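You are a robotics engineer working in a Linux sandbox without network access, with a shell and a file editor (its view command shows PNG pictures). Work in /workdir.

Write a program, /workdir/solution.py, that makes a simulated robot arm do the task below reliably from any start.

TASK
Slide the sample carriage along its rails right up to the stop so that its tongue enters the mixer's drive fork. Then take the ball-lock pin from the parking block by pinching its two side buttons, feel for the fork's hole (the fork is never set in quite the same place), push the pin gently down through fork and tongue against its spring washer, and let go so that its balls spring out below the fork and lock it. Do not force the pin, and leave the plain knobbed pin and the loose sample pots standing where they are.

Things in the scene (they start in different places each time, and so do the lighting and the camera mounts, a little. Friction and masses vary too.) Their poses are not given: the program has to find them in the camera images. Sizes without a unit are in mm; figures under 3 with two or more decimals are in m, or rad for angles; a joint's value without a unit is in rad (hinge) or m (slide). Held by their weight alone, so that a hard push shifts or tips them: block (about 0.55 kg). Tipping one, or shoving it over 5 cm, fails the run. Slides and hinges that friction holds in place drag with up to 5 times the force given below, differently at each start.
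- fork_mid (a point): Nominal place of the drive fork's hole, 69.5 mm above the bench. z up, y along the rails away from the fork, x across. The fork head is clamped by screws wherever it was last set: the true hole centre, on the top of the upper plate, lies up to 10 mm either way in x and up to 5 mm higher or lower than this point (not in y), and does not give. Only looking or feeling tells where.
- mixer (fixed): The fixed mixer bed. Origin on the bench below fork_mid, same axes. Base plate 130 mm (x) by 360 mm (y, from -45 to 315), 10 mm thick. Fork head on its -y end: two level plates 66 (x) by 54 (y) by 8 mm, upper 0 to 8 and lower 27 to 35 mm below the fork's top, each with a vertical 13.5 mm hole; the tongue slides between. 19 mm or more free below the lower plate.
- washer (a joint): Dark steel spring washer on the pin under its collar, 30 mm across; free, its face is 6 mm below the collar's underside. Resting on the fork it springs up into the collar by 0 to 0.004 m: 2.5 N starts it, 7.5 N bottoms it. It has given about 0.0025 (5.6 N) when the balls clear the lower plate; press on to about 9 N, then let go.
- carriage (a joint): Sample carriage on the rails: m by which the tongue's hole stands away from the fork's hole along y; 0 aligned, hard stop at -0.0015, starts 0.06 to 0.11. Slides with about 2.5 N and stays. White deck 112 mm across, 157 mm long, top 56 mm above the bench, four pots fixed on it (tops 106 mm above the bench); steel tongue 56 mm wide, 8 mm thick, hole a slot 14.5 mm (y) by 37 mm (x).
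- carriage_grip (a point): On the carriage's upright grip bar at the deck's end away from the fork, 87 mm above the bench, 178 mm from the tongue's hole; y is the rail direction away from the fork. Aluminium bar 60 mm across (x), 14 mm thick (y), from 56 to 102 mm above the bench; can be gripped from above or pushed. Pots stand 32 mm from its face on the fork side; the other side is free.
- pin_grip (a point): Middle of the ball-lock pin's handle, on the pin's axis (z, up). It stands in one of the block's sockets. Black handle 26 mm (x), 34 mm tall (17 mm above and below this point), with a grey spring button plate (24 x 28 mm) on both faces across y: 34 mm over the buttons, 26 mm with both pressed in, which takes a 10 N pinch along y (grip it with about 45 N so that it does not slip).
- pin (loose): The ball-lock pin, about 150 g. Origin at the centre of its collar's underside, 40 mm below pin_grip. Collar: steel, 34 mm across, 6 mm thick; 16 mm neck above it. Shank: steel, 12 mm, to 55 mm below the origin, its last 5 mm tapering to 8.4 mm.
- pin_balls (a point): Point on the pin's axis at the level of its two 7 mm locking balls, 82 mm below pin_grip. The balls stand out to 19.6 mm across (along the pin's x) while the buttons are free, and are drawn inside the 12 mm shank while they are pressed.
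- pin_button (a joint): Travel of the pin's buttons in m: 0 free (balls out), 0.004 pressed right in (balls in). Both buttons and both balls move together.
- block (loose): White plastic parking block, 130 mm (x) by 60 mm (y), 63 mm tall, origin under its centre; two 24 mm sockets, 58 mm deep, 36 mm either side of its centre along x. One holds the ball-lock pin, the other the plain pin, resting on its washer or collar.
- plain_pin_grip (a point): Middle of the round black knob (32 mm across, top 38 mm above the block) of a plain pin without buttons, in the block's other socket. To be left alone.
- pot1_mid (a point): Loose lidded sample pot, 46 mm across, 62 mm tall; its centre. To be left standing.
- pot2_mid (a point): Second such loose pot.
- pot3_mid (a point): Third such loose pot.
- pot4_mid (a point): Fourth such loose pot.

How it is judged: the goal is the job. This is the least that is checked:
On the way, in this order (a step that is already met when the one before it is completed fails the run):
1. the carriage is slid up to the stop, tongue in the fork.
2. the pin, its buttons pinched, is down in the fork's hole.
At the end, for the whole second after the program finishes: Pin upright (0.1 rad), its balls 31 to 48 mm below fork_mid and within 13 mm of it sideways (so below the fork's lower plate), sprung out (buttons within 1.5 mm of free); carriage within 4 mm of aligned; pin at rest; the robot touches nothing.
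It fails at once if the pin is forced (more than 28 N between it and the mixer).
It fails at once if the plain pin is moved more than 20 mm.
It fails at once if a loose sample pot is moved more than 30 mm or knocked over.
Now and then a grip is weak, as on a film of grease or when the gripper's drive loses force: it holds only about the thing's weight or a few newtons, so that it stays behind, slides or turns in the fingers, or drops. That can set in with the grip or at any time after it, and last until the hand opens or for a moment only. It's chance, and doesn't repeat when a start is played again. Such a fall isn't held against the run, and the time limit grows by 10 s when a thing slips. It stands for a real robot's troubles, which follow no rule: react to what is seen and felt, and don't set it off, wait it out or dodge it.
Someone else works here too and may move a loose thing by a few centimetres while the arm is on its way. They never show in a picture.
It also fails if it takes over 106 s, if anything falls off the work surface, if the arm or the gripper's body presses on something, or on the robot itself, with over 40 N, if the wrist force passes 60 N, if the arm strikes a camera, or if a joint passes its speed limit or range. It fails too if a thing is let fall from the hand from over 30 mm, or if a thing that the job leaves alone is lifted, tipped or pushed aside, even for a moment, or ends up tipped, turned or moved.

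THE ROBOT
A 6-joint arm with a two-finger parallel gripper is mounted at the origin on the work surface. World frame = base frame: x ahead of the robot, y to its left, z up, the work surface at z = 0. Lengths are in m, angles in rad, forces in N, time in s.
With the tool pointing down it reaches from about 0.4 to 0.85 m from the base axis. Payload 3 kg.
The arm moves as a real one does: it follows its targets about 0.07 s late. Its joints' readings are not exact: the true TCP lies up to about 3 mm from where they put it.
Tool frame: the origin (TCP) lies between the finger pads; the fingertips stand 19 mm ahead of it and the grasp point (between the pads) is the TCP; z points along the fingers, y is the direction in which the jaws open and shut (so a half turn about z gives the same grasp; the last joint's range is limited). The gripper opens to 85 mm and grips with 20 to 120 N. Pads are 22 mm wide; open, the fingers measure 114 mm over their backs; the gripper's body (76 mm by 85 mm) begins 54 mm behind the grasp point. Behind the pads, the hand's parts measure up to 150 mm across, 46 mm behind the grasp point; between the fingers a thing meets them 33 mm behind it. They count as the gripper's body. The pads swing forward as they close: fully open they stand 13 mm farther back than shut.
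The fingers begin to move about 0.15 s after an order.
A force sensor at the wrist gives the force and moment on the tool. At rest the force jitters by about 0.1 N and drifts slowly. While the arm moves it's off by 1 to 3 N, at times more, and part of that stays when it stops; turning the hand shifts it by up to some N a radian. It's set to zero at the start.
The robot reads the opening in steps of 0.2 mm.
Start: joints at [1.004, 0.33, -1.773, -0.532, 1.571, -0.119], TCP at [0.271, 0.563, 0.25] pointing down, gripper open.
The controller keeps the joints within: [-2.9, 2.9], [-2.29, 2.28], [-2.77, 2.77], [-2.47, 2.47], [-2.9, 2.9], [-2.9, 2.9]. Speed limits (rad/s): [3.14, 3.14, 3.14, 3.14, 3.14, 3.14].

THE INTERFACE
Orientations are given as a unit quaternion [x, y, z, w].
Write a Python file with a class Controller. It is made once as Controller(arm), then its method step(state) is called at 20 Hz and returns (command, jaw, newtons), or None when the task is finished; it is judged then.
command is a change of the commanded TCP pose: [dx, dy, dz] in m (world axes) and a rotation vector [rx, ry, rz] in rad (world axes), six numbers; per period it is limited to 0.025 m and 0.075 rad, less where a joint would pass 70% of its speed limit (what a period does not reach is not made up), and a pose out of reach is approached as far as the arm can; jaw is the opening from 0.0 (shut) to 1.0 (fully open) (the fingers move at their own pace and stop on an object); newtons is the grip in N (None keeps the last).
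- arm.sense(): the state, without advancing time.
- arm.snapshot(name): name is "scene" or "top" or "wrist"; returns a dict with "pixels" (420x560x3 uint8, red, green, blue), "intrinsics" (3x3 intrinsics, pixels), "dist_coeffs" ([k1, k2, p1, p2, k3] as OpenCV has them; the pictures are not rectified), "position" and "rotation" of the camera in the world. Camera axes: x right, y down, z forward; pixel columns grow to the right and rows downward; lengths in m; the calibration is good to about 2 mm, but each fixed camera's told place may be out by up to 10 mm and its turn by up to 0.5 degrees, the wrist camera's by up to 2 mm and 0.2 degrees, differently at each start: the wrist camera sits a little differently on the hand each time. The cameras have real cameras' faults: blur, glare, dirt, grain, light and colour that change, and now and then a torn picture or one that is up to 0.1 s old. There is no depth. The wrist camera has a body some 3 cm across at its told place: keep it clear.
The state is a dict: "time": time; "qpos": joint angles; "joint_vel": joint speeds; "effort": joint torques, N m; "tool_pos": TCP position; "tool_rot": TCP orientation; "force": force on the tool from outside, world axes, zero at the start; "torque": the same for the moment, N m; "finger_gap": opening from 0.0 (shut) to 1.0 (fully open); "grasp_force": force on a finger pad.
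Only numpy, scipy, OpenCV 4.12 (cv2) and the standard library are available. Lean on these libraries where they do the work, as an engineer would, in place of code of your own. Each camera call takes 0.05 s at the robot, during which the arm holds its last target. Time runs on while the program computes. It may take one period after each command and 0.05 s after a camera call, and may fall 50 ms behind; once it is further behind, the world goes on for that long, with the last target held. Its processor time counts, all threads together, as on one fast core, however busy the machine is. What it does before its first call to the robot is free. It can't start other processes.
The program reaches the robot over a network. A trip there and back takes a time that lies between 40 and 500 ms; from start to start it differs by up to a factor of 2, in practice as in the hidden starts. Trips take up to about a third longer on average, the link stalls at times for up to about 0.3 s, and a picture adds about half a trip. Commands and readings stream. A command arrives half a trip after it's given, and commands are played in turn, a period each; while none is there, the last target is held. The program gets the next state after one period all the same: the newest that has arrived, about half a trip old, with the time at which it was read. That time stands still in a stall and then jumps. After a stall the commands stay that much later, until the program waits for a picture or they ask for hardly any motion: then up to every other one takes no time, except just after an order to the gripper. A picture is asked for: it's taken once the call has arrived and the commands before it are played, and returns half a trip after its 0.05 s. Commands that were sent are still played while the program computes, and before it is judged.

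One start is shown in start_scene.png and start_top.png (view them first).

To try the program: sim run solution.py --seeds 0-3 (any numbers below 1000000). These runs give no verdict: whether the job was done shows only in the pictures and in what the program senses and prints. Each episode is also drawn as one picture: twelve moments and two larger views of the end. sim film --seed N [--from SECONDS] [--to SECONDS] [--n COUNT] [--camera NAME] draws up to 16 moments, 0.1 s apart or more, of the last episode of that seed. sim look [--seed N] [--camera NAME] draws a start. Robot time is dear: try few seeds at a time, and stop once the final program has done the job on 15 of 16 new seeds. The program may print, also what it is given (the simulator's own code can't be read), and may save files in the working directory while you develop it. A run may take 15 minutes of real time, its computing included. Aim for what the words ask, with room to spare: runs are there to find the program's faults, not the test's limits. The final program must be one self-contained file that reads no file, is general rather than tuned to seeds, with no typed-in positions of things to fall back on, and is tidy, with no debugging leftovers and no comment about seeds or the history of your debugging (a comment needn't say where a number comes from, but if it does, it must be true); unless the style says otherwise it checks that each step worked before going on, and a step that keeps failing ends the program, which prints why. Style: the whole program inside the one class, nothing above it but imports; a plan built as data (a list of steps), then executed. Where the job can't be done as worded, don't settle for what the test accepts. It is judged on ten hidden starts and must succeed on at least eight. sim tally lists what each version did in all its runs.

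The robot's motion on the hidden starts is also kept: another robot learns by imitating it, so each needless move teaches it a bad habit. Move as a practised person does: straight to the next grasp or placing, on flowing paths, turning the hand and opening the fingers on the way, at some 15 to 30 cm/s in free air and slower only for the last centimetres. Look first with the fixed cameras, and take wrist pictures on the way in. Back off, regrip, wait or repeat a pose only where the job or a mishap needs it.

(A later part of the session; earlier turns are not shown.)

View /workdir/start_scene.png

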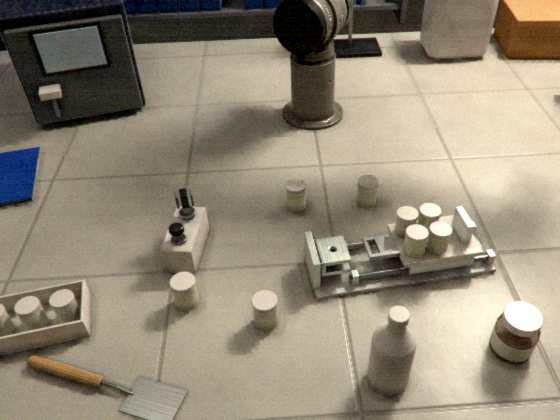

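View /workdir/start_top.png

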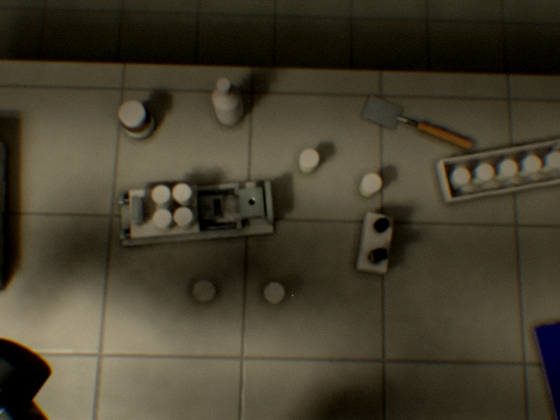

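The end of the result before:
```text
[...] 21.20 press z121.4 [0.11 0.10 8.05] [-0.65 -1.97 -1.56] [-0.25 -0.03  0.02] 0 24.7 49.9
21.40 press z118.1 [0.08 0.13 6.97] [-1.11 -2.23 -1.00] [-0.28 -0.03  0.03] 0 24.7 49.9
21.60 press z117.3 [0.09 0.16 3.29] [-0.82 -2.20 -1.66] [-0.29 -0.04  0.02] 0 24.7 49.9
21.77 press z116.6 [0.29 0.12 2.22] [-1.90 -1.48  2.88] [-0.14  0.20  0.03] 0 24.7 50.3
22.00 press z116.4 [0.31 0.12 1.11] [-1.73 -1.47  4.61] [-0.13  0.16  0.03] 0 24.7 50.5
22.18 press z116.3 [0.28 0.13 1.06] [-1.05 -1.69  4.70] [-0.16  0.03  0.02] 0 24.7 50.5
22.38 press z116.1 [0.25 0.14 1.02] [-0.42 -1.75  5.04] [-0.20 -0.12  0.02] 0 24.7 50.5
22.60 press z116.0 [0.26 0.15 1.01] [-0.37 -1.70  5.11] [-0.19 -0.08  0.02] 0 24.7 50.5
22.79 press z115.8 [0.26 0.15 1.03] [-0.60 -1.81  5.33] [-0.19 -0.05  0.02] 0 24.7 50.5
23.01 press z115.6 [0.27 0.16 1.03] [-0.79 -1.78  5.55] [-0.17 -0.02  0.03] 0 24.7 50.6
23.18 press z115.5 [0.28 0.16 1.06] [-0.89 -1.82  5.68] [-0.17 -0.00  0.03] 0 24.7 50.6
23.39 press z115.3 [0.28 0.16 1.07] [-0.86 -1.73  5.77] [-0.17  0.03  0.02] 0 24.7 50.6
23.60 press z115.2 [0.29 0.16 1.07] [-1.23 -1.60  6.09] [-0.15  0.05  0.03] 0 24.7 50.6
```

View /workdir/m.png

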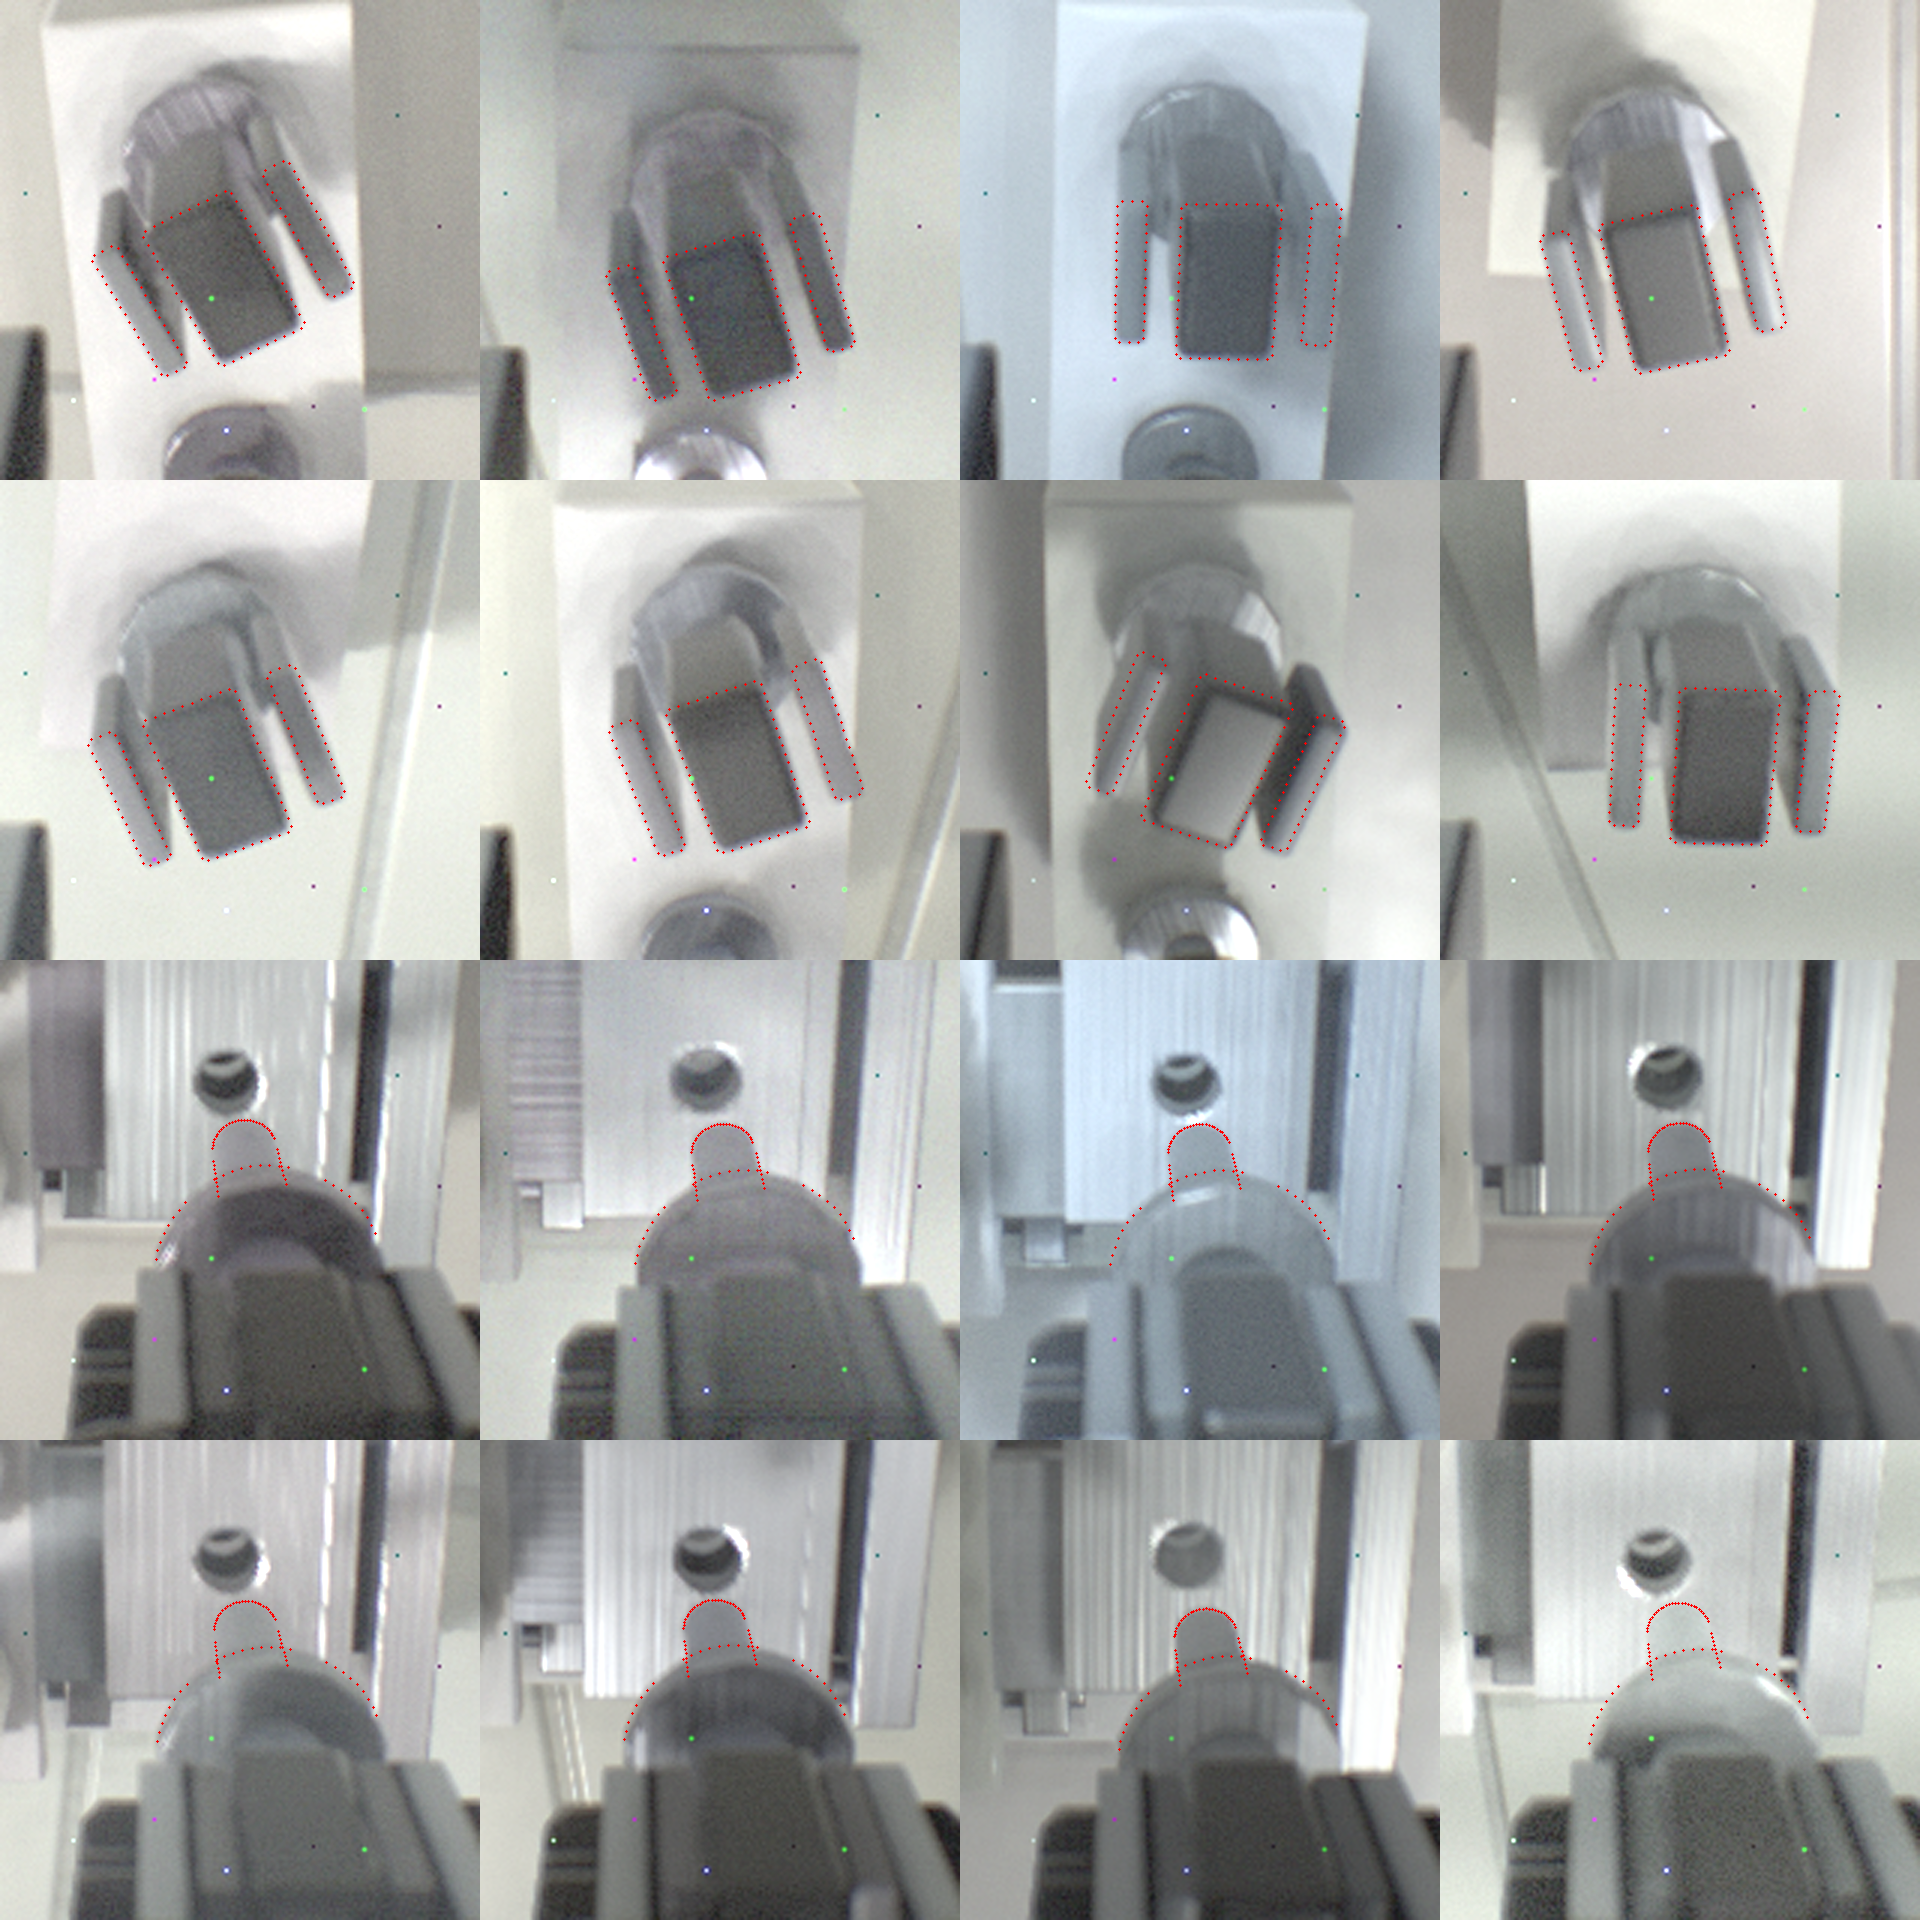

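```bash
cd /workdir; cp solution.py dev/v1.py; cat > solution.py <<'E'
from collections import Counter, deque
from types import SimpleNamespace

import cv2
import numpy as np
from scipy import fft, ndimage
from scipy.spatial.transform import Rotation


class Controller:
    """Slides the carriage into the drive fork and locks it there with the ball-lock pin.

    The job is a list of steps. Each step is a generator of motion commands that checks its own
    result and raises Fault if it is wrong; the fault names a remedy, which is a list of steps too.
    Things are found by matching models of their edges to the pictures.

    A thing's pose is [x, y, z, yaw]. The hand's is [x, y, z, yaw, pitch], pointing down at pitch 0.
    Units are m, rad, N and s, except that edge models are written in mm.
    """

    class Fault(Exception):
        """A step did not work. Without a remedy it is simply tried again."""

        def __init__(self, why, remedy=None):
            super().__init__(why)
            self.remedy = remedy

    PERIOD = 0.05
    TRIES = 4
    UP = np.array([0.0, 0.0, 1.0])

    # Arm and hand
    WORK_AREA = ([0.55, 0.0, 0.0], 0.42)  # centre and half width of the searched part of the bench
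    FAST = 0.25
    CRAWL = 0.0008
    TURN_RATE = 1.1
    SIDE_STIFFNESS = 5400.0
    DOWN_STIFFNESS = 10000.0
    YIELD = 0.00025        # sideways speed per newton while the pin is in the hole
    TIP_LEVER = 0.26       # wrist sensor to where the hole bears on the pin
    FINGER_BACK = 0.0135   # TCP to the back of a shut finger
    FULL_GAP = 0.085
    OPEN_GAP = 0.062
    RELEASE_GAP = 0.050
    GRIP_FORCE = 45.0

    # Mixer
    FORK_TOP = 0.0695
    START_TRAVEL = (0.06, 0.11)
    STOP = -0.0015
    BAR_BACK = 0.185       # tongue's hole to the free face of the grip bar
    PUSH_HEIGHT = 0.100

    # Pin; depths are those of its tip below the fork's top
    SOCKET = 0.036
    PARKED_GRIP = 0.109
    PIN_LENGTH = 0.095     # grip point to tip
    PIN_WEIGHT = 1.5
    TIP_HOVER = 0.034      # from this high the wrist camera sees the whole hole past the tip
    HAND_HOVER = 0.060
    STANDING_DEPTH = 0.025  # from here on the pin stands in the fork by itself
    WASHER_DEPTH = 0.049
    LOCKED_DEPTH = 0.0515
    WASHER_TRAVEL = 0.004
    WASHER_RATE = 1250.0
    WASHER_FULL = 7.5
    PRESS_FORCE = 8.4

    def __init__(self, arm):
        self.arm = arm
        self.build_models()
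        # (step, condition under which it is needed)
        self.plan = [
            (self.survey, None),
            (self.sight_carriage, None),
            (self.push_carriage, None),
            (self.check_tongue, None),
            (self.sight_pin, None),
            (self.pinch_pin, None),
            (self.carry_pin, self.pin_is_out),
            (self.sight_hole, self.pin_is_out),
            (self.feel_for_hole, self.pin_is_out),
            (self.press_pin, None),
            (self.let_go, None),
            (self.check_lock, None),
        ]
        # remedy: (extra steps, step of the plan to go on from)
        self.remedies = {
            "push again": ([], self.sight_carriage),
            "check grip": ([self.check_grip], self.carry_pin),
            "regrip": ([self.let_go], self.sight_pin),
            "repark": ([self.repark_pin, self.let_go], self.sight_pin),
            "back out": ([], self.carry_pin),
        }
        self.state = arm.sense()
        self.history = deque([self.state], maxlen=10)
        self.rot = Rotation.from_quat(self.state["tool_rot"])
        heading = self.rot.apply([1.0, 0.0, 0.0])
        self.pose = np.r_[self.state["tool_pos"], np.arctan2(heading[1], heading[0]), 0.0]
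        self.last_change = np.zeros(5)
        self.gap = self.FULL_GAP
        self.pin_at_fork = False
        self.seat = np.zeros(5)  # the pin in the hand: x, y, z, roll, pitch
        self.script = self.execute()

    def step(self, state):
        self.state = state
        self.history.append(state)
        command = next(self.script, None)
        if command is None:
            return None
        return command, self.gap / self.FULL_GAP, self.GRIP_FORCE

    def execute(self):
        order = [action for action, _ in self.plan]
        todo = deque(self.plan)
        failures = Counter()
        while todo:
            action, needed = todo.popleft()
            if needed and not needed():
                continue
            try:
                yield from action()
            except self.Fault as fault:
                name = action.__name__
                failures[name] += 1
                print(f"{self.state['time']:.1f} s, {name}: {fault}")
                if failures[name] >= self.TRIES:
                    print(f"Giving up: {name} failed {self.TRIES} times.")
                    return
                if fault.remedy is None:
                    todo.appendleft((action, needed))
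                else:
                    extra, resume = self.remedies[fault.remedy]
                    todo = deque([(step, None) for step in extra] + self.plan[order.index(resume):])
        print(f"{self.state['time']:.1f} s: the pin is locked in the fork.")

    # ------------------------------------------------------------------ steps

    def survey(self):
        """Finds the carriage and the pin with the fixed cameras, and notes the wrist camera's mount."""
        top, scene, wrist = (self.look(name) for name in ("top", "scene", "wrist"))
        tool = Rotation.from_quat(self.state["tool_rot"]).as_matrix()
        self.mount = (tool.T @ wrist.rot, tool.T @ (wrist.pos - self.state["tool_pos"]))
        (seen_top, travel_top), (seen_scene, travel_scene) = self.find_mixer(top, scene)
        self.carriage = (seen_top + seen_scene) / 2
        self.pin = self.find_parked_pin(top, scene)
        self.pin_from_carriage = self.pin[:2] - seen_top[:2]
        # In doubt the shorter travel is the safe one: the push then slows down early.
        agree = abs(travel_top - travel_scene) < 0.006
        travel = (travel_top + travel_scene) / 2 if agree else min(travel_top, travel_scene)
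        self.travel = np.clip(travel, *self.START_TRAVEL)
        yield from ()

    def sight_carriage(self):
        """Shuts the fingers on the way to the grip bar and takes a close look at the carriage."""
        self.gap = 0.0
        above = self.offset(self.carriage, y=self.BAR_BACK + 0.028, z=0.205)
        yield from self.travel_to(above, yaw=self.hand_yaw(self.carriage[3]))
        view = yield from self.look_from_hand()
        yaws = self.carriage[3] + np.linspace(-0.06, 0.06, 5)
        pose, _ = self.search(view, self.carriage_edges, self.carriage, 0.03, yaws, 0.002)
        pose, support = self.fit([view], self.rigid(self.carriage_edges), pose, [0.01, 0.01, 0.003, 0.02])
        if support < 0.25:
            raise self.Fault("the carriage is not clear in the wrist picture")
        if self.pin_from_carriage is not None:  # takes the top camera's error out of the pin's place
            self.pin[:2], self.pin_from_carriage = pose[:2] + self.pin_from_carriage, None
        self.carriage = pose

    def push_carriage(self):
        """Pushes the bar with the back of a finger, briskly at first, until the stop is felt."""
        start = self.carriage.copy()
        forward = -self.axes(start[3])[1]
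        contact = self.BAR_BACK + self.FINGER_BACK
        end = contact - self.travel + self.STOP

        def spot(y):
            return self.offset(start, y=y, z=self.PUSH_HEIGHT)

        self.tare()
        legs = [(contact + 0.020, 0.18), (contact - 0.005, 0.06), (end + 0.018, 0.11), (end + 0.004, 0.045)]
        try:
            yield from self.move(*[(spot(max(y, end + 0.004)), speed) for y, speed in legs],
                                 watch=lambda: self.expect_free(38.0, "push again"))
            drag = np.clip(-self.force(5) @ forward, 0.0, 14.0)
            while -self.force(2) @ forward < drag + 3.0:
                if (self.pose[:3] - spot(end)) @ forward > 0.055:
                    raise self.Fault("no stop felt at the end of the rails", "push again")
                yield from self.creep(forward, 0.007, 0.002 + drag / self.SIDE_STIFFNESS)
        finally:
            moved = max(0.0, (self.state["tool_pos"] - spot(contact)) @ forward)
            self.carriage[:3] += forward * moved
            self.travel = max(0.0, self.travel - moved)

    def check_tongue(self):
        """On the way to the pin, sees that the tongue is in the fork and gets a first sight of the hole."""
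        rail = self.axes(self.carriage[3])[1]
        legs = [(self.offset(self.carriage, y=0.105, z=0.185), self.FAST)]
        if self.pose[2] < 0.15:
            back = self.pose[:3] + 0.012 * rail
            legs = [(back, 0.05), (back + 0.060 * self.UP, 0.2)] + legs

        def open_when_clear():
            if self.pose[2] > 0.135:
                self.gap = self.OPEN_GAP

        yield from self.move(*legs, yaw=self.hand_yaw(self.carriage[3]), watch=open_when_clear)
        view = yield from self.look_from_hand()
        yaws = self.carriage[3] + np.linspace(-0.03, 0.03, 3)
        carriage, _ = self.search(view, self.deck_edges, self.carriage, 0.012, yaws, 0.001)
        carriage, deck_support = self.fit([view], self.rigid(self.deck_edges), carriage, [0.01, 0.01, 0.003, 0.02])
        near = self.offset(carriage, z=self.FORK_TOP)
        fork, _ = self.search(view, self.fork_edges, near, 0.02, [carriage[3]], 0.0007, blur=1.5)
        fork, rim_support = self.fit([view], self.rigid(self.rim_edges), fork, [0.01, 0.01, 1e-5, 1e-5])
        if min(deck_support, rim_support) < 0.22:
            raise self.Fault("the fork is not clear in the wrist picture")
        # With the carriage at the stop, the line of sight meets the hole at a height the fork can have.
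        ray = fork[:3] - view.pos
        fork[:3] += ray * ((carriage - fork)[:3] @ rail - self.STOP) / (ray @ rail)
        self.carriage, self.fork, self.fork_view = carriage, fork, view
        if abs(fork[2] - carriage[2] - self.FORK_TOP) > 0.009:
            raise self.Fault("the tongue is not in the fork", "push again")
        self.pin[2] = carriage[2] + self.PARKED_GRIP

    def sight_pin(self):
        """Looks at the pin's handle from just above it, and follows it if it is not where expected."""
        self.gap = self.OPEN_GAP
        if self.pin_at_fork:
            heights = self.fork[2] + self.PIN_LENGTH - np.arange(0.005, 0.055, 0.005)
            near = np.r_[self.fork[:2], heights[0], self.pose[3]]
        else:
            heights, near = [self.pin[2]], self.pin
        for _ in range(3):
            yield from self.travel_to(near[:3] + self.HAND_HOVER * self.UP, yaw=self.hand_yaw(near[3]), pitch=0.0)
            view = yield from self.look_from_hand()
            if self.pin_at_fork:
                yaws = near[3] + np.linspace(-0.5, 0.5, 11)
                self.pin, _ = self.find_handle(view, near, heights, 0.03, yaws, self.handle_edges)
            else:
                yaws = np.radians(np.arange(-90, 90, 5))
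                self.pin, _ = self.find_handle(view, near, heights, 0.09, yaws, self.handle_edges[:1])
                self.parked = self.pin
            if np.linalg.norm(self.pin[:3] - near[:3]) < 0.025:
                return
            near = self.pin
        raise self.Fault("the pin does not stay in one place")

    def pinch_pin(self):
        """Comes down round the handle and presses both buttons in."""
        yaw = self.hand_yaw(self.pin[3])
        grip = self.pin[:3] - self.seat[1] * self.axes(yaw)[1]
        self.tare()
        yield from self.move((grip + 0.040 * self.UP, 0.10), (grip + 0.012 * self.UP, 0.10), (grip, 0.05),
                             yaw=yaw, turn=(0, 1), watch=lambda: self.expect_free(9.0, "regrip"))
        self.tare()
        self.zero_force[2] -= self.PIN_WEIGHT
        self.gap = 0.0
        if not (yield from self.until(lambda: self.pinched() and self.state["grasp_force"] > 0.6 * self.GRIP_FORCE)):
            raise self.Fault("the buttons are not pressed in", "regrip")
        self.seat = np.r_[self.axes(yaw) @ (self.pin[:3] - self.state["tool_pos"]), 0.0, 0.0]

    def carry_pin(self):
        """Draws the pin straight up and takes it to just above the fork's hole."""
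        here = self.pose[:3]
        yaw = self.hand_yaw(self.fork[3])
        above = self.fork[:3] + self.TIP_HOVER * self.UP - self.tip(yaw)
        clear = np.r_[here[:2], max(here[2], above[2], self.carriage[2] + 0.112 - self.tip()[2])]
        if np.linalg.norm(above[:2] - here[:2]) < 0.03:
            clear[2] = above[2]
        yield from self.move((here + 0.3 * (clear - here), 0.12), (clear, 0.2), (above, self.FAST),
                             yaw=yaw, turn=(2, 3), watch=self.expect_pin)

    def sight_hole(self):
        """Measures the pin's tip and the hole in one picture, so that the camera's errors cancel."""
        view = yield from self.look_from_hand()
        self.expect_pin()
        both = [self.fork_view, view]
        deck, _ = self.fit(both, self.rigid(self.deck_edges), self.carriage, [0.01, 0.01, 0.005, 0.02])
        self.seat[2] += deck[2] - self.carriage[2]
        self.carriage = deck
        self.seat = self.find_seat(view)
        lean = self.pose[4] + self.seat[4]
        if abs(lean) > 0.025 or self.depth() > 0.008 - self.TIP_HOVER:
            pitch = -self.seat[4]
            above = self.fork[:3] + self.TIP_HOVER * self.UP - self.tip(pitch=pitch)
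            yield from self.move((above, 0.08), pitch=pitch, watch=self.expect_pin)
            raise self.Fault("the pin has slid or turned in the fingers")
        fork, _ = self.search(view, self.fork_edges, self.fork, 0.008, [self.fork[3]], 0.0007, blur=1.5)
        fork, _ = self.fit(both, self.rigid(self.rim_edges), fork, [0.01, 0.01, 0.005, 1e-5])
        fork, support = self.fit([view], self.rigid(self.hole_edges), fork, [0.01, 0.01, 1e-5, 1e-5], (2, 1.5))
        if support < 0.25 or abs(fork[2] - deck[2] - self.FORK_TOP) > 0.008:
            raise self.Fault("the hole is not clear in the wrist picture")
        short = (deck - fork)[:3] @ self.axes(deck[3])[1]
        if short > 0.002:
            self.travel = short
            raise self.Fault("the tongue stands short of the hole", "push again with pin")
        self.fork = fork

    def feel_for_hole(self):
        """Lowers the tip into the hole; if it meets the plate instead, tries a ring of places round it."""
        # At the stop, the tongue's slot covers a little of the hole on the carriage's side.
        aim = self.offset(self.fork, y=-0.0005) - self.tip()
        ring = [(np.cos(a), np.sin(a), 0.0) for a in np.radians([0, 180, 120, 60, 300, 240])]
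        for shift in np.vstack([np.zeros(3), ring]) @ self.axes(self.fork[3]):
            spot = aim + 0.004 * shift
            if shift.any():
                legs = [(np.r_[self.pose[:2], spot[2] + 0.005], 0.03), (spot + 0.005 * self.UP, 0.02)]
            else:
                legs = [(spot + 0.018 * self.UP, 0.07)]
            yield from self.move(*legs, (spot + 0.0015 * self.UP, 0.035), watch=self.expect_pin)
            self.tare()
            while self.force()[2] < 3.5:
                if self.depth() > 0.002:
                    return
                self.expect_pin()
                yield from self.creep(-self.UP, 0.008, 0.0017, yielding=True)
            if self.depth() < -0.003:
                break
        raise self.Fault("the tip does not find the hole", "back out")

    def press_pin(self):
        """Pushes the pin home, giving way sideways, and never leads by more than the washer can take up."""
        while (force := self.force(2)[2]) < self.PRESS_FORCE:
            self.expect_pin()
            if self.depth() > self.WASHER_DEPTH + self.WASHER_TRAVEL + 0.005:
                raise self.Fault("the pin slides up in the fingers", "regrip")
            spring = np.clip((self.WASHER_FULL - force) / self.WASHER_RATE, 0.0, self.WASHER_TRAVEL)
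            room = spring - 0.0003 + max(force, 0.0) / self.DOWN_STIFFNESS
            if force < 2.5:
                room += np.interp(self.depth(), [0.030, 0.038, self.WASHER_DEPTH], [0.004, 0.0015, 0.0])
            yield from self.creep(-self.UP, 0.022, room, yielding=True)
        if self.pin_is_out():
            raise self.Fault("the pin jams in the hole", "back out")

    def let_go(self):
        """Opens the fingers clear of the buttons."""
        self.pin_at_fork = self.over(self.fork, 0.05)
        self.gap = max(self.gap, self.RELEASE_GAP)
        if not (yield from self.until(lambda: self.opening() > 0.038)):
            raise self.Fault("the fingers do not open")

    def check_lock(self):
        """Draws the hand clear and sees that the pin stays down with its buttons out."""
        locked = self.fork[:3] + (self.PIN_LENGTH - self.LOCKED_DEPTH) * self.UP
        yield from self.move((np.r_[self.pose[:2], locked[2] + self.HAND_HOVER], 0.15))
        view = yield from self.look_from_hand()
        yaws = self.pose[3] + np.linspace(-0.2, 0.2, 5)
        pin, pressed = self.find_handle(view, locked, [locked[2]], 0.03, yaws, self.handle_edges)
        if pressed or np.linalg.norm(pin[:2] - locked[:2]) > 0.004:
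            raise self.Fault("the balls have not locked below the fork", "regrip")

    # ------------------------------------------------------------------ remedies

    def check_grip(self):
        """Comes to a halt and tells a lost pin from a weakly held one."""
        change = self.last_change
        for share in (0.8, 0.6, 0.4, 0.2, 0.0, 0.0):
            yield from self.command(self.pose + share * change)
        if self.pinched():
            return
        in_socket = self.over(self.parked, 0.01) and self.pose[2] < self.parked[2] + 0.025
        if self.opening() < 0.008:
            raise self.Fault("the hand is empty", "regrip")
        raise self.Fault("the grip is too weak", "repark" if self.pin_is_out() and not in_socket else "regrip")

    def repark_pin(self):
        """Puts a weakly held pin back in its socket, where it can be gripped afresh."""
        yaw = self.hand_yaw(self.parked[3])
        rest = self.parked[:3] - self.PIN_LENGTH * self.UP - self.tip(yaw)
        height = max(self.pose[2], rest[2] + 0.095)
        legs = [(np.r_[rest[:2], height], 0.15), (rest + 0.030 * self.UP, 0.08)]
        if self.over(self.parked, 0.01):
            legs = [(np.r_[rest[:2], min(self.pose[2], rest[2] + 0.030)], 0.08)]
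        else:
            legs.insert(0, (np.r_[self.pose[:2], height], 0.08))
        yield from self.move(*legs, yaw=yaw, turn=(len(legs) // 2, len(legs) // 2 + 1))
        self.tare()
        while self.force(2)[2] < 4.0 and self.state["tool_pos"][2] > rest[2] + 0.002:
            yield from self.creep(-self.UP, 0.02, 0.005)

    # ------------------------------------------------------------------ feeling

    def recent(self, key, count):
        return np.mean([state[key] for state in list(self.history)[-count:]], axis=0)

    def tare(self):
        self.zero_force, self.zero_torque = self.recent("force", 6), self.recent("torque", 6)

    def force(self, count=1):
        return self.recent("force", count) - self.zero_force

    def side_force(self):
        """Sideways force on the shank, from the moment, which is less noisy than the force."""
        return np.cross(self.UP, self.state["torque"] - self.zero_torque) / self.TIP_LEVER

    def opening(self):
        return self.state["finger_gap"] * self.FULL_GAP

    def pinched(self):
        return 0.023 < self.opening() < 0.0275

    def expect_pin(self):
        if not self.pinched():
            raise self.Fault("the buttons are no longer pinched", "check grip")

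    def expect_free(self, limit, remedy):
        if np.linalg.norm(self.force(2)) > limit:
            raise self.Fault("the hand ran into something", remedy)

    def tip(self, yaw=None, pitch=None):
        """The held pin's tip relative to the TCP, in world axes."""
        hand = Rotation.from_euler("yz", [self.pose[4] if pitch is None else pitch,
                                          self.pose[3] if yaw is None else yaw])
        lean = Rotation.from_rotvec([self.seat[3], self.seat[4], 0.0])
        return hand.apply(self.seat[:3] - lean.apply(self.PIN_LENGTH * self.UP))

    def depth(self):
        return self.fork[2] - self.state["tool_pos"][2] - self.tip()[2]

    def over(self, place, radius):
        return np.linalg.norm(self.pose[:2] - place[:2]) < radius

    def pin_is_out(self):
        return not (self.over(self.fork, 0.02) and self.depth() > self.STANDING_DEPTH)

    # ------------------------------------------------------------------ motion

    @staticmethod
    def axes(yaw):
        """The axes of a frame turned by yaw, as rows."""
        c, s = np.cos(yaw), np.sin(yaw)
        return np.array([[c, s, 0.0], [-s, c, 0.0], [0.0, 0.0, 1.0]])

    def offset(self, pose, y=0.0, z=0.0):
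        return pose[:3] + np.array([0.0, y, z]) @ self.axes(pose[3])

    @staticmethod
    def hand_yaw(yaw):
        """Of the two yaws that give the same grasp, the one with the camera on the far side."""
        return (yaw + np.pi / 2) % np.pi - np.pi / 2

    def command(self, pose):
        rot = Rotation.from_euler("xyz", [np.pi, pose[4], pose[3]])
        turn = (rot * self.rot.inv()).as_rotvec()
        self.last_change = pose - self.pose
        self.pose, self.rot = pose.copy(), rot
        yield np.r_[self.last_change[:3], turn]

    def until(self, condition, seconds=1.8):
        """Holds still until the condition is met; returns whether it was."""
        for _ in range(round(seconds / self.PERIOD)):
            if condition():
                return True
            yield from self.command(self.pose)
        return False

    def move(self, *legs, yaw=None, pitch=None, turn=None, watch=None):
        """Follows legs of (point, speed), smoothed so that corners are rounded and speeds blend.

        The hand turns between the points numbered in turn (by default all the way).
        watch is called once a period.
        """
        points = np.array([self.pose[:3]] + [point for point, _ in legs])
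        angles = np.array([self.pose[3:], [self.pose[3] if yaw is None else yaw,
                                           self.pose[4] if pitch is None else pitch]])
        first, last = turn or (0, len(legs))
        spans = np.linalg.norm(np.diff(points, axis=0), axis=1) / [speed for _, speed in legs] + 1e-6
        spans[last - 1] += max(0.0, np.linalg.norm(angles[1] - angles[0]) / self.TURN_RATE - spans[first:last].sum())
        knots = np.r_[0.0, np.cumsum(spans)]
        window = np.hanning(11)[1:-1]
        margin = (len(window) - 1) * self.PERIOD
        times = np.arange(self.PERIOD - margin, knots[-1] + margin + self.PERIOD, self.PERIOD)
        tracks = ([np.interp(times, knots, column) for column in points.T]
                  + [np.interp(times, knots[[first, last]], column) for column in angles.T])
        for pose in np.transpose([np.convolve(track, window / window.sum(), "valid") for track in tracks]):
            yield from self.command(pose)
            if watch:
                watch()

    def travel_to(self, point, **angles):
        """Moves through free air, rising first if the hand is still down among things."""
        legs = [(point, self.FAST)]
        if self.pose[2] < point[2] - 0.015:
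            legs.insert(0, (np.r_[self.pose[:2], point[2]], 0.15))
        yield from self.move(*legs, turn=(len(legs) - 1, len(legs)), **angles)

    def creep(self, direction, speed, room, yielding=False):
        """One period of guarded motion.

        Readings come late, so the target is kept within room of the last one, which bounds the
        force of a sudden contact. Beyond that it only crawls, and while the link stalls it waits.
        """
        change = np.zeros(3)
        if self.state["time"] > self.history[-2]["time"]:
            ahead = (self.pose[:3] - self.state["tool_pos"]) @ direction
            change += direction * np.clip(room - ahead, self.CRAWL * self.PERIOD, speed * self.PERIOD)
            if yielding:
                side = self.side_force()
                change += np.clip(side - np.clip(side, -0.6, 0.6), -8.0, 8.0) * self.YIELD * self.PERIOD
        yield from self.command(self.pose + np.r_[change, 0.0, 0.0])

    # ------------------------------------------------------------------ finding things

    def find_mixer(self, top, scene):
        """For each fixed camera, the carriage's pose and its distance from the fork."""
        yaws, cell = np.radians(np.arange(-180, 180, 5)), 0.004
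        from_top, from_scene = (self.scores(view, self.carriage_edges, *self.WORK_AREA, yaws, cell, blur=0.8)
                                for view in (top, scene))
        scores = from_top + ndimage.maximum_filter(from_scene, (3, 15, 15))  # the cameras may disagree a little
        rough, score = self.best(scores, self.WORK_AREA[0], yaws, cell)
        if score < 0.6:
            raise self.Fault("no carriage in the fixed cameras' pictures")
        found = []
        for view, reach in ((top, 0.008), (scene, 0.032)):
            yaws = rough[3] + np.radians(np.arange(-6, 7, 1.5))
            pose, _ = self.search(view, self.carriage_edges, rough, reach, yaws, 0.002)
            pose, _ = self.fit([view], self.rigid(self.carriage_edges), pose, [0.01, 0.01, 1e-4, 0.1], (2, 1.5, 1.5))
            near = self.offset(pose, y=-np.mean(self.START_TRAVEL), z=self.FORK_TOP)
            fork, _ = self.search(view, self.fork_edges, near, 0.03, [pose[3]], 0.001, blur=1.5)
            found.append((pose, (pose - fork)[:3] @ self.axes(pose[3])[1]))
        return found

    def find_parked_pin(self, top, scene):
        """Finds the block from above; from the side, the taller of its two dark heads is the handle."""
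        yaws, cell = np.radians(np.arange(-90, 90, 5)), 0.004
        scores = (self.scores(top, self.head_edges, *self.WORK_AREA, yaws, cell, blur=0.8, dark_inside=True)
                  + 0.5 * self.scores(top, self.block_edges, *self.WORK_AREA, yaws, cell, blur=0.8))
        block, score = self.best(scores, self.WORK_AREA[0], yaws, cell)
        if score < 0.6:
            raise self.Fault("no parking block in the top camera's picture")
        sockets = [block[:3] + side * self.SOCKET * self.axes(block[3])[0] for side in (-1, 1)]
        centre = self.project(scene, block[:3] + 0.1 * self.UP)
        window = np.log(cv2.getRectSubPix(scene.grey, (80, 100), tuple(centre)) + 0.05)
        dark = np.maximum(np.median(window) - 0.3 - window, 0)
        matches = []
        for handle, knob in (sockets, sockets[::-1]):
            shape = np.zeros((70, 50), np.uint8)
            for foot, radius, heights in ((handle, 14, (92, 126)), (knob, 15, (87, 99))):
                rims = np.vstack([self.ring(0, 0, z, radius)[:, :3] for z in heights]) + foot
                outline = np.rint((self.project(scene, rims) - centre + [25, 35]) * 16).astype(np.int32)
                cv2.fillConvexPoly(shape, cv2.convexHull(outline), 255, cv2.LINE_AA, 4)
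            shape = cv2.GaussianBlur(shape.astype(np.float32), (0, 0), 1)
            matches.append(cv2.matchTemplate(dark, shape, cv2.TM_CCOEFF_NORMED).max())
        return np.r_[sockets[np.argmax(matches)] + self.PARKED_GRIP * self.UP, block[3]]

    def find_handle(self, view, near, heights, reach, yaws, models):
        """The standing pin's pose, and the index of the model that matches it best."""
        matches = [(*self.search(view, edges, [near[0], near[1], z], reach, yaws, 0.001), index)
                   for z in heights for index, edges in enumerate(models)]
        pose, score, index = max(matches, key=lambda match: match[1])
        if score < 0.4:
            raise self.Fault("the pin is not seen standing in the " + ("fork" if self.pin_at_fork else "block"))
        spread = [0.01, 0.01, 0.003 if len(heights) > 1 else 1e-4, 0.1]
        return self.fit([view], self.rigid(models[index]), pose, spread)[0], index

    def find_seat(self, view):
        """How the pin sits in the hand: as it was gripped, unless having slid or turned fits clearly better."""
        def model(seat):
            return self.held(view, seat)

        seat, support = self.fit([view], model, self.seat, [0.0015, 0.003, 1e-4, 0.003, 0.003])
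        turns = [0.0] if support > 0.45 else np.arange(-0.32, 0.33, 0.04)
        loose = [0.0015, 0.001, 0.002, 0.003, 0.02]
        starts = [np.r_[self.seat[0], seat[1], z, 0.0, pitch] for z in np.arange(0, -0.024, -0.004) for pitch in turns]
        start, _ = max((self.fit([view], model, start, loose, (5, 2)) for start in starts), key=lambda fit: fit[1])
        slipped, slipped_support = self.fit([view], model, start, loose)
        if slipped_support > support + 0.12:
            seat, support = slipped, slipped_support
        if support < 0.2:
            raise self.Fault("the held pin is not clear in the wrist picture")
        return seat

    # ------------------------------------------------------------------ edge models

    # A model is an array of rows [point, tangent] along the edges that show from above.

    @staticmethod
    def line(start, end, step=4):
        start, end = np.array(start, float), np.array(end, float)
        length = np.linalg.norm(end - start)
        count = max(2, round(length / step))
        along = (np.arange(count)[:, None] + 0.5) / count
        return np.c_[(start + along * (end - start)) / 1e3, np.tile((end - start) / length, (count, 1))]

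    def box(self, x0, x1, y0, y1, z, step=4):
        corners = [(x0, y0, z), (x1, y0, z), (x1, y1, z), (x0, y1, z)]
        return np.vstack([self.line(corners[i - 1], corners[i], step) for i in range(4)])

    @staticmethod
    def ring(x, y, z, radius, step=4, arc=(0, 360)):
        start, end = np.radians(arc)
        count = round((end - start) * radius / step)
        angle = start + (end - start) * (np.arange(count) + 0.5) / count
        c, s, zero = np.cos(angle), np.sin(angle), np.zeros(count)
        return np.c_[(x + radius * c) / 1e3, (y + radius * s) / 1e3, zero + z / 1e3, -s, c, zero]

    def build_models(self):
        line, box, ring = self.line, self.box, self.ring
        # Carriage, from the bench below the tongue's hole: lids, deck and bar, then the tongue.
        self.deck_edges = np.vstack(
            [ring(x, y, 106, 20.5) for x in (-27, 27) for y in (71.5, 117.5)]
            + [line((x, 44, 56), (x, 200.5, 56), 6) for x in (-56, 56)]
            + [line((-56, 200.5, 56), (56, 200.5, 56), 6), box(-29, 29, 172, 184, 102)])
        self.carriage_edges = np.vstack(
            [self.deck_edges, box(-18.5, 18.5, -7.25, 7.25, 56), line((-28, -14, 56), (28, -14, 56))]
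            + [line((x, -14, 56), (x, 44, 56)) for x in (-28, 28)])
        # Fork, from the hole's centre. Precise fits leave out the edges whose side faces show.
        self.rim_edges = np.vstack([ring(0, 0, 0, 7.0, 1), line((-32.8, -25, 0), (-32.8, 25, 0), 3)])
        self.hole_edges = np.vstack([self.rim_edges, line((-30, 26.8, 0), (30, 26.8, 0), 2)])
        self.fork_edges = np.vstack([self.hole_edges, line((33, -27, 0), (33, 27, 0), 2)])
        # Block, from the bench below its centre.
        self.block_edges = box(-65, 65, -30, 30, 63)
        self.head_edges = np.vstack([ring(x, 0, 100, 15.5) for x in (-36, 36)])
        # Pin, from its grip point: the handle with the buttons out and in, and what shows of it when held.
        self.handle_edges = [
            np.vstack([box(-13, 13, -7.5, 7.5, 17, 1.5), box(-12, 12, y - 4.5, y, 14, 1.5),
                       box(-12, 12, -y, 4.5 - y, 14, 1.5)]) for y in (17, 13)]
        self.held_edges = np.vstack(
            [ring(-0.4, 0, -90, 6, 0.6, (-70, 90)), ring(-0.3, 0, -40, 16.7, 1.5, (-70, -25)),
             ring(-0.3, 0, -40, 16.7, 1.5, (45, 85)), line((-11.5, -6, 17), (-11.5, 6, 17), 0.8),
             line((12.3, -6, -17), (12.3, 6, -17), 1.2)]
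            + [line((-side * 1.15, side * 5.9, -88), (-side * 1.15, side * 5.9, -74), 2) for side in (-1, 1)])

    def place(self, edges, pose):
        axes = self.axes(pose[3])
        return edges[:, :3] @ axes + pose[:3], edges[:, 3:] @ axes

    def rigid(self, edges):
        return lambda pose: self.place(edges, pose)

    def held(self, view, seat):
        """The held pin's edges in the world at the moment of a wrist picture."""
        tool = view.rot @ self.mount[0].T
        hand = tool * [1, -1, -1]
        pin = hand @ cv2.Rodrigues(np.array([seat[3], seat[4], 0.0]))[0]
        origin = view.pos - tool @ self.mount[1] + hand @ seat[:3]
        return self.held_edges[:, :3] @ pin.T + origin, self.held_edges[:, 3:] @ pin.T

    # ------------------------------------------------------------------ pictures

    def look(self, name):
        shot = self.arm.snapshot(name)
        lens = np.array(shot["intrinsics"])
        pixels = cv2.undistort(cv2.medianBlur(shot["pixels"], 3), lens, np.array(shot["dist_coeffs"]))
        grey = pixels.astype(np.float32).mean(axis=2)
        return SimpleNamespace(grey=grey / (np.median(grey) + 1), lens=lens, pos=np.array(shot["position"]),
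                               rot=Rotation.from_quat(shot["rotation"]).as_matrix())

    def look_from_hand(self):
        """A wrist picture, once the lagging arm has caught up with its target."""
        for _ in range(3):
            yield from self.command(self.pose)
        return self.look("wrist")

    @staticmethod
    def project(view, points):
        rays = (points - view.pos) @ view.rot @ view.lens.T
        return rays[..., :2] / rays[..., 2:]

    @staticmethod
    def sample(view, pixels):
        return cv2.remap(view.grey, pixels.astype(np.float32), None, cv2.INTER_LINEAR,
                         borderMode=cv2.BORDER_REPLICATE)

    @staticmethod
    def inside(view, pixels, margin):
        return ((pixels > margin) & (pixels < np.array(view.grey.shape[::-1]) - 1 - margin)).all(axis=-1)

    def scores(self, view, edges, centre, reach, yaws, cell, blur=1.0, dark_inside=False):
        """How well a model of level edges matches (up to 1), for each yaw and each cell of a grid round centre.

        The picture is redrawn as a plan at each of the model's heights, and the directions of its
        gradients are correlated with the model's. As complex numbers, squared, they ignore which
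        side of an edge is the darker.
        """
        half = int(reach / cell)
        pad = int(np.hypot(edges[:, 0], edges[:, 1]).max() / cell) + 2
        size = fft.next_fast_len(2 * (half + pad) + 1)
        ticks = (np.arange(size) - half - pad) * cell
        x, y = np.meshgrid(centre[0] + ticks, centre[1] + ticks, indexing="ij")
        power, softness = (1, 15) if dark_inside else (2, 3)
        layers = []
        for z in np.unique(edges[:, 2]):
            pixels = self.project(view, np.dstack([x, y, np.full_like(x, centre[2] + z)]))
            seen = self.inside(view, pixels, 2)
            plan = cv2.GaussianBlur(np.sqrt(self.sample(view, pixels)), (0, 0), blur)
            slope = (cv2.Sobel(plan, cv2.CV_32F, 0, 1) + 1j * cv2.Sobel(plan, cv2.CV_32F, 1, 0)) * seen
            noise = np.median(abs(slope[seen])) if seen.any() else 0.0
            slope /= np.hypot(abs(slope), softness * noise + 1e-4)
            layers.append((edges[edges[:, 2] == z], fft.fft2(slope ** power)))
        scores = []
        for yaw in yaws:
            total = 0
            for level, spectrum in layers:
                points, tangents = self.place(level, [0, 0, 0, yaw])
                template = np.zeros((size, size), np.complex64)
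                cells = np.rint(points[:, :2] / cell).astype(int) + pad
                np.add.at(template, tuple(cells.T), (tangents[:, 1] - 1j * tangents[:, 0]) ** power)
                total = total + spectrum * fft.fft2(template).conj()
            scores.append(fft.ifft2(total).real[:2 * half + 1, :2 * half + 1] / len(edges))
        return np.array(scores)

    @staticmethod
    def best(scores, centre, yaws, cell):
        turn, *cells = np.unravel_index(scores.argmax(), scores.shape)
        place = np.array(centre[:2]) + (np.array(cells) - scores.shape[1] // 2) * cell
        return np.r_[place, centre[2], yaws[turn]], scores.max()

    def search(self, view, edges, centre, reach, yaws, cell, blur=1.0):
        return self.best(self.scores(view, edges, centre, reach, yaws, cell, blur), centre, yaws, cell)

    def fit(self, views, model, guess, spread, reaches=(4, 3, 2, 1.5, 1.5)):
        """Draws a model onto the nearest edges in the pictures, by reweighted least squares.

        spread is how far each value may be from the guess; reaches are the search ranges in pixels.
        Returns the values and the share of the model's edges that the pictures support.
        """
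        guess, spread = np.array(guess, float), np.array(spread, float)
        values = guess.copy()
        for reach in reaches:
            rows, errors, weights = [np.eye(len(guess))], [(guess - values) / spread], []
            points, tangents = model(values)
            nudged = [model(values + nudge)[0] for nudge in np.diag(spread / 100)]
            for view in views:
                pixels = self.project(view, points)
                along = self.project(view, points + 1e-3 * tangents) - pixels
                along /= np.linalg.norm(along, axis=1, keepdims=True)
                normal = along[:, ::-1] * [1, -1]
                shift, weight = self.edge_shifts(view, pixels, along, normal, reach)
                slopes = np.stack([100 * ((self.project(view, p) - pixels) * normal).sum(1) for p in nudged], 1)
                rows.append(slopes * np.sqrt(weight)[:, None])
                errors.append(shift * np.sqrt(weight))
                weights.append(weight[self.inside(view, pixels, reach + 2)])
            values += spread * np.linalg.lstsq(np.vstack(rows), np.concatenate(errors), rcond=None)[0]
        weights = np.concatenate(weights)
        return values, weights.sum() / max(len(weights), len(points) / 3)

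    def edge_shifts(self, view, pixels, along, normal, reach):
        """For each model point, the distance along its normal to the likeliest edge, and its weight."""
        ticks = np.arange(-reach - 1, reach + 1.01, 0.25)
        profile = sum(self.sample(view, (pixels + k * along)[:, None] + ticks[:, None] * normal[:, None])
                      for k in (-1, 0, 1)) / 3
        profile = cv2.GaussianBlur(profile, (9, 1), 2)
        slope = abs(profile[:, 4:] - profile[:, :-4])
        before, middle, after, ticks = slope[:, :-2], slope[:, 1:-1], slope[:, 2:], ticks[3:-3]
        peaks = (middle >= before) & (middle > after)
        choice = (peaks * np.minimum(middle, 0.3) * np.exp(-0.5 * (ticks / reach) ** 2)).argmax(axis=1)
        before, middle, after, found = (a[np.arange(len(choice)), choice] for a in (before, middle, after, peaks))
        shift = ticks[choice] + 0.125 * np.clip((before - after) / (before - 2 * middle + after - 1e-9), -1, 1)
        weight = middle ** 2 / (middle ** 2 + 0.02 ** 2) / (1 + (shift / (0.4 * reach)) ** 2)
        return shift, weight * found * self.inside(view, pixels, reach + 2)
E
python3 - <<'E'
s=open('/workdir/solution.py').read()
a=s.index("        short = (deck - fork)"); b=s.index("        self.fork = fork\n")
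s=s[:a]+'''        if (deck - fork)[:3] @ self.axes(deck[3])[1] > 0.002:
            raise self.Fault("the tongue stands short of the hole", "repark and push")
'''+s[b:]
s=s.replace('''            "back out": (''','''            "repark and push": ([self.repark_pin, self.let_go], self.sight_carriage),
            "back out": (''')
s=s.replace('''        self.gap = 0.0
        above = self.offset(self.carriage, y=self.BAR_BACK + 0.028, z=0.205)
        yield from self.travel_to(above, yaw=self.hand_yaw(self.carriage[3]))
''','''        above = self.offset(self.carriage, y=self.BAR_BACK + 0.028, z=0.205)
        yield from self.travel_to(above, yaw=self.hand_yaw(self.carriage[3]), pitch=0.0,
                                  watch=lambda: self.set_gap_above(0.17, 0.0))
''')
s=s.replace('''
        def open_when_clear():
            if self.pose[2] > 0.135:
                self.gap = self.OPEN_GAP

        yield from self.move(*legs, yaw=self.hand_yaw(self.carriage[3]), watch=open_when_clear)
''','''        yield from self.move(*legs, yaw=self.hand_yaw(self.carriage[3]),
                             watch=lambda: self.set_gap_above(0.135, self.OPEN_GAP))
''')
s=s.replace('''    def until(self,''','''    def set_gap_above(self, height, gap):
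        if self.pose[2] > height:
            self.gap = gap

    def until(self,''')
s=s.replace("def travel_to(self, point, **angles)","def travel_to(self, point, **options)").replace("len(legs)), **angles)","len(legs)), **options)")
open('/workdir/solution.py','w').write(s)
E
cd dev; cat > t8.py <<'E'
from util import *; import time
np.set_printoptions(precision=1)
for s in map(int,sys.argv[1:]):
    c,W,N,log=ctl(s)
    v=[v for v in W if v.step.replace('_',' ')=='sight hole'][-1]
    c.seat=np.r_[N['pinch'][0][0][:3],0,0] if 'pinch' in N else c.seat
    f=c.fit; L=[]
    c.fit=lambda *a,**k:(L.append(f(*a,**k)),L[-1])[1]
    t=time.time(); seat=c.find_seat(v); t=time.time()-t
    print(s,L[0][0]*1e3,'%.2f'%L[0][1],L[-1][0]*1e3,'%.2f'%L[-1][1],'%.2fs'%t,end=' | ')
    fk=N['hole'][-1][2]; lk=fk[:3]+[0,0,.0435]
    for E in c.handle_edges:
        p,sc=c.search(W[-1],E,lk,.03,fk[3]+np.linspace(-.2,.2,5),.001); print((p[:2]-lk[:2])*1e3,'%.2f'%sc,end=' ')
    p,sc=c.search(W[4],c.handle_edges[0],[*(fk[:2]+[0,.09]),.109],.09,np.radians(np.arange(-90,90,5)),.001); 
    p,sc2=c.search(W[4],c.handle_edges[0],lk,.03,np.linspace(-.5,.5,11),.001); print('absent %.2f %.2f'%(sc,sc2))
E
python3 t8.py 1 2 3 4 5 6 7 8 9 10 11 12
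```

```text
1 [ 0.2  1.1  0.2 -1.2 -0.1] 0.72 [-0.3  1.2 -0.3 -2.1 -3.3] 0.73 0.01s | [2. 0.] 0.41 [2. 1.] 0.42 absent 0.36 0.38
2 [-1.3 -1.  -0.5  0.1 -2.3] 0.60 [-1.5 -1.2 -0.7  1.6 -4.7] 0.61 0.01s | [1. 0.] 0.35 [1. 0.] 0.39 absent 0.38 0.34
3 [-0.4 -0.2 -0.8 -0.8 -0.7] 0.66 [ 0.1 -0.2 -0.2 -0.7  2.4] 0.67 0.01s | [2. 0.] 0.36 [2. 0.] 0.39 absent 0.40 0.39
4 [-0.3 -0.3 -0.8  1.   5.5] 0.67 [-1.5 -0.5 -2.4  1.5 -0.3] 0.81 0.01s | [2. 0.] 0.57 [2. 0.] 0.52 absent 0.40 0.35
5 [ 0.2 -0.9 -0.1 -0.6 -0. ] 0.64 [-0.8 -1.  -1.3 -0.8 -9.3] 0.61 0.01s | [ 1. -1.] 0.34 [1. 0.] 0.40 absent 0.40 0.38
6 [-0.5 -0.9 -0.7  0.2  2.6] 0.72 [-1.8 -1.  -2.3  0.2 -4.9] 0.76 0.02s | [2. 0.] 0.52 [1. 0.] 0.47 absent 0.37 0.36
7 [-0.9 -0.1 -0.8 -0.5 -0.8] 0.59 [-1.2 -0.1 -1.1 -0.4 -3.5] 0.60 0.01s | [ 2. -1.] 0.35 [1. 0.] 0.37 absent 0.37 0.28
8 [-0.5  0.  -0.2 -1.6 -0.7] 0.72 [-1.   0.1 -0.8 -3.  -4.5] 0.75 0.02s | [3. 1.] 0.35 [3. 0.] 0.38 absent 0.38 0.37
9 [ 0.2 -1.  -0.  -0.8  0.5] 0.48 [-0.2 -1.1 -0.5 -1.6 -1.3] 0.48 0.02s | [ 1. -1.] 0.34 [1. 0.] 0.40 absent 0.38 0.34
10 [ 0.3  0.8  0.2 -1.2 -0.1] 0.61 [-0.7  0.8 -1.1 -2.1 -7.6] 0.61 0.01s | [ 2. -1.] 0.45 [ 2. -1.] 0.41 absent 0.39 0.37
11 [-1.5 -1.2 -0.9 -1.4  2.7] 0.69 [-2.2 -1.1 -1.8 -3.  -0.7] 0.74 0.01s | [2. 0.] 0.42 [ 2. -1.] 0.41 absent 0.39 0.32
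12 [-1.1  0.1 -0.4  0.2 -2.7] 0.54 [-1.3  0.1 -0.6  0.8 -7. ] 0.56 0.01s | [2. 0.] 0.49 [1. 0.] 0.48 absent 0.36 0.30
```

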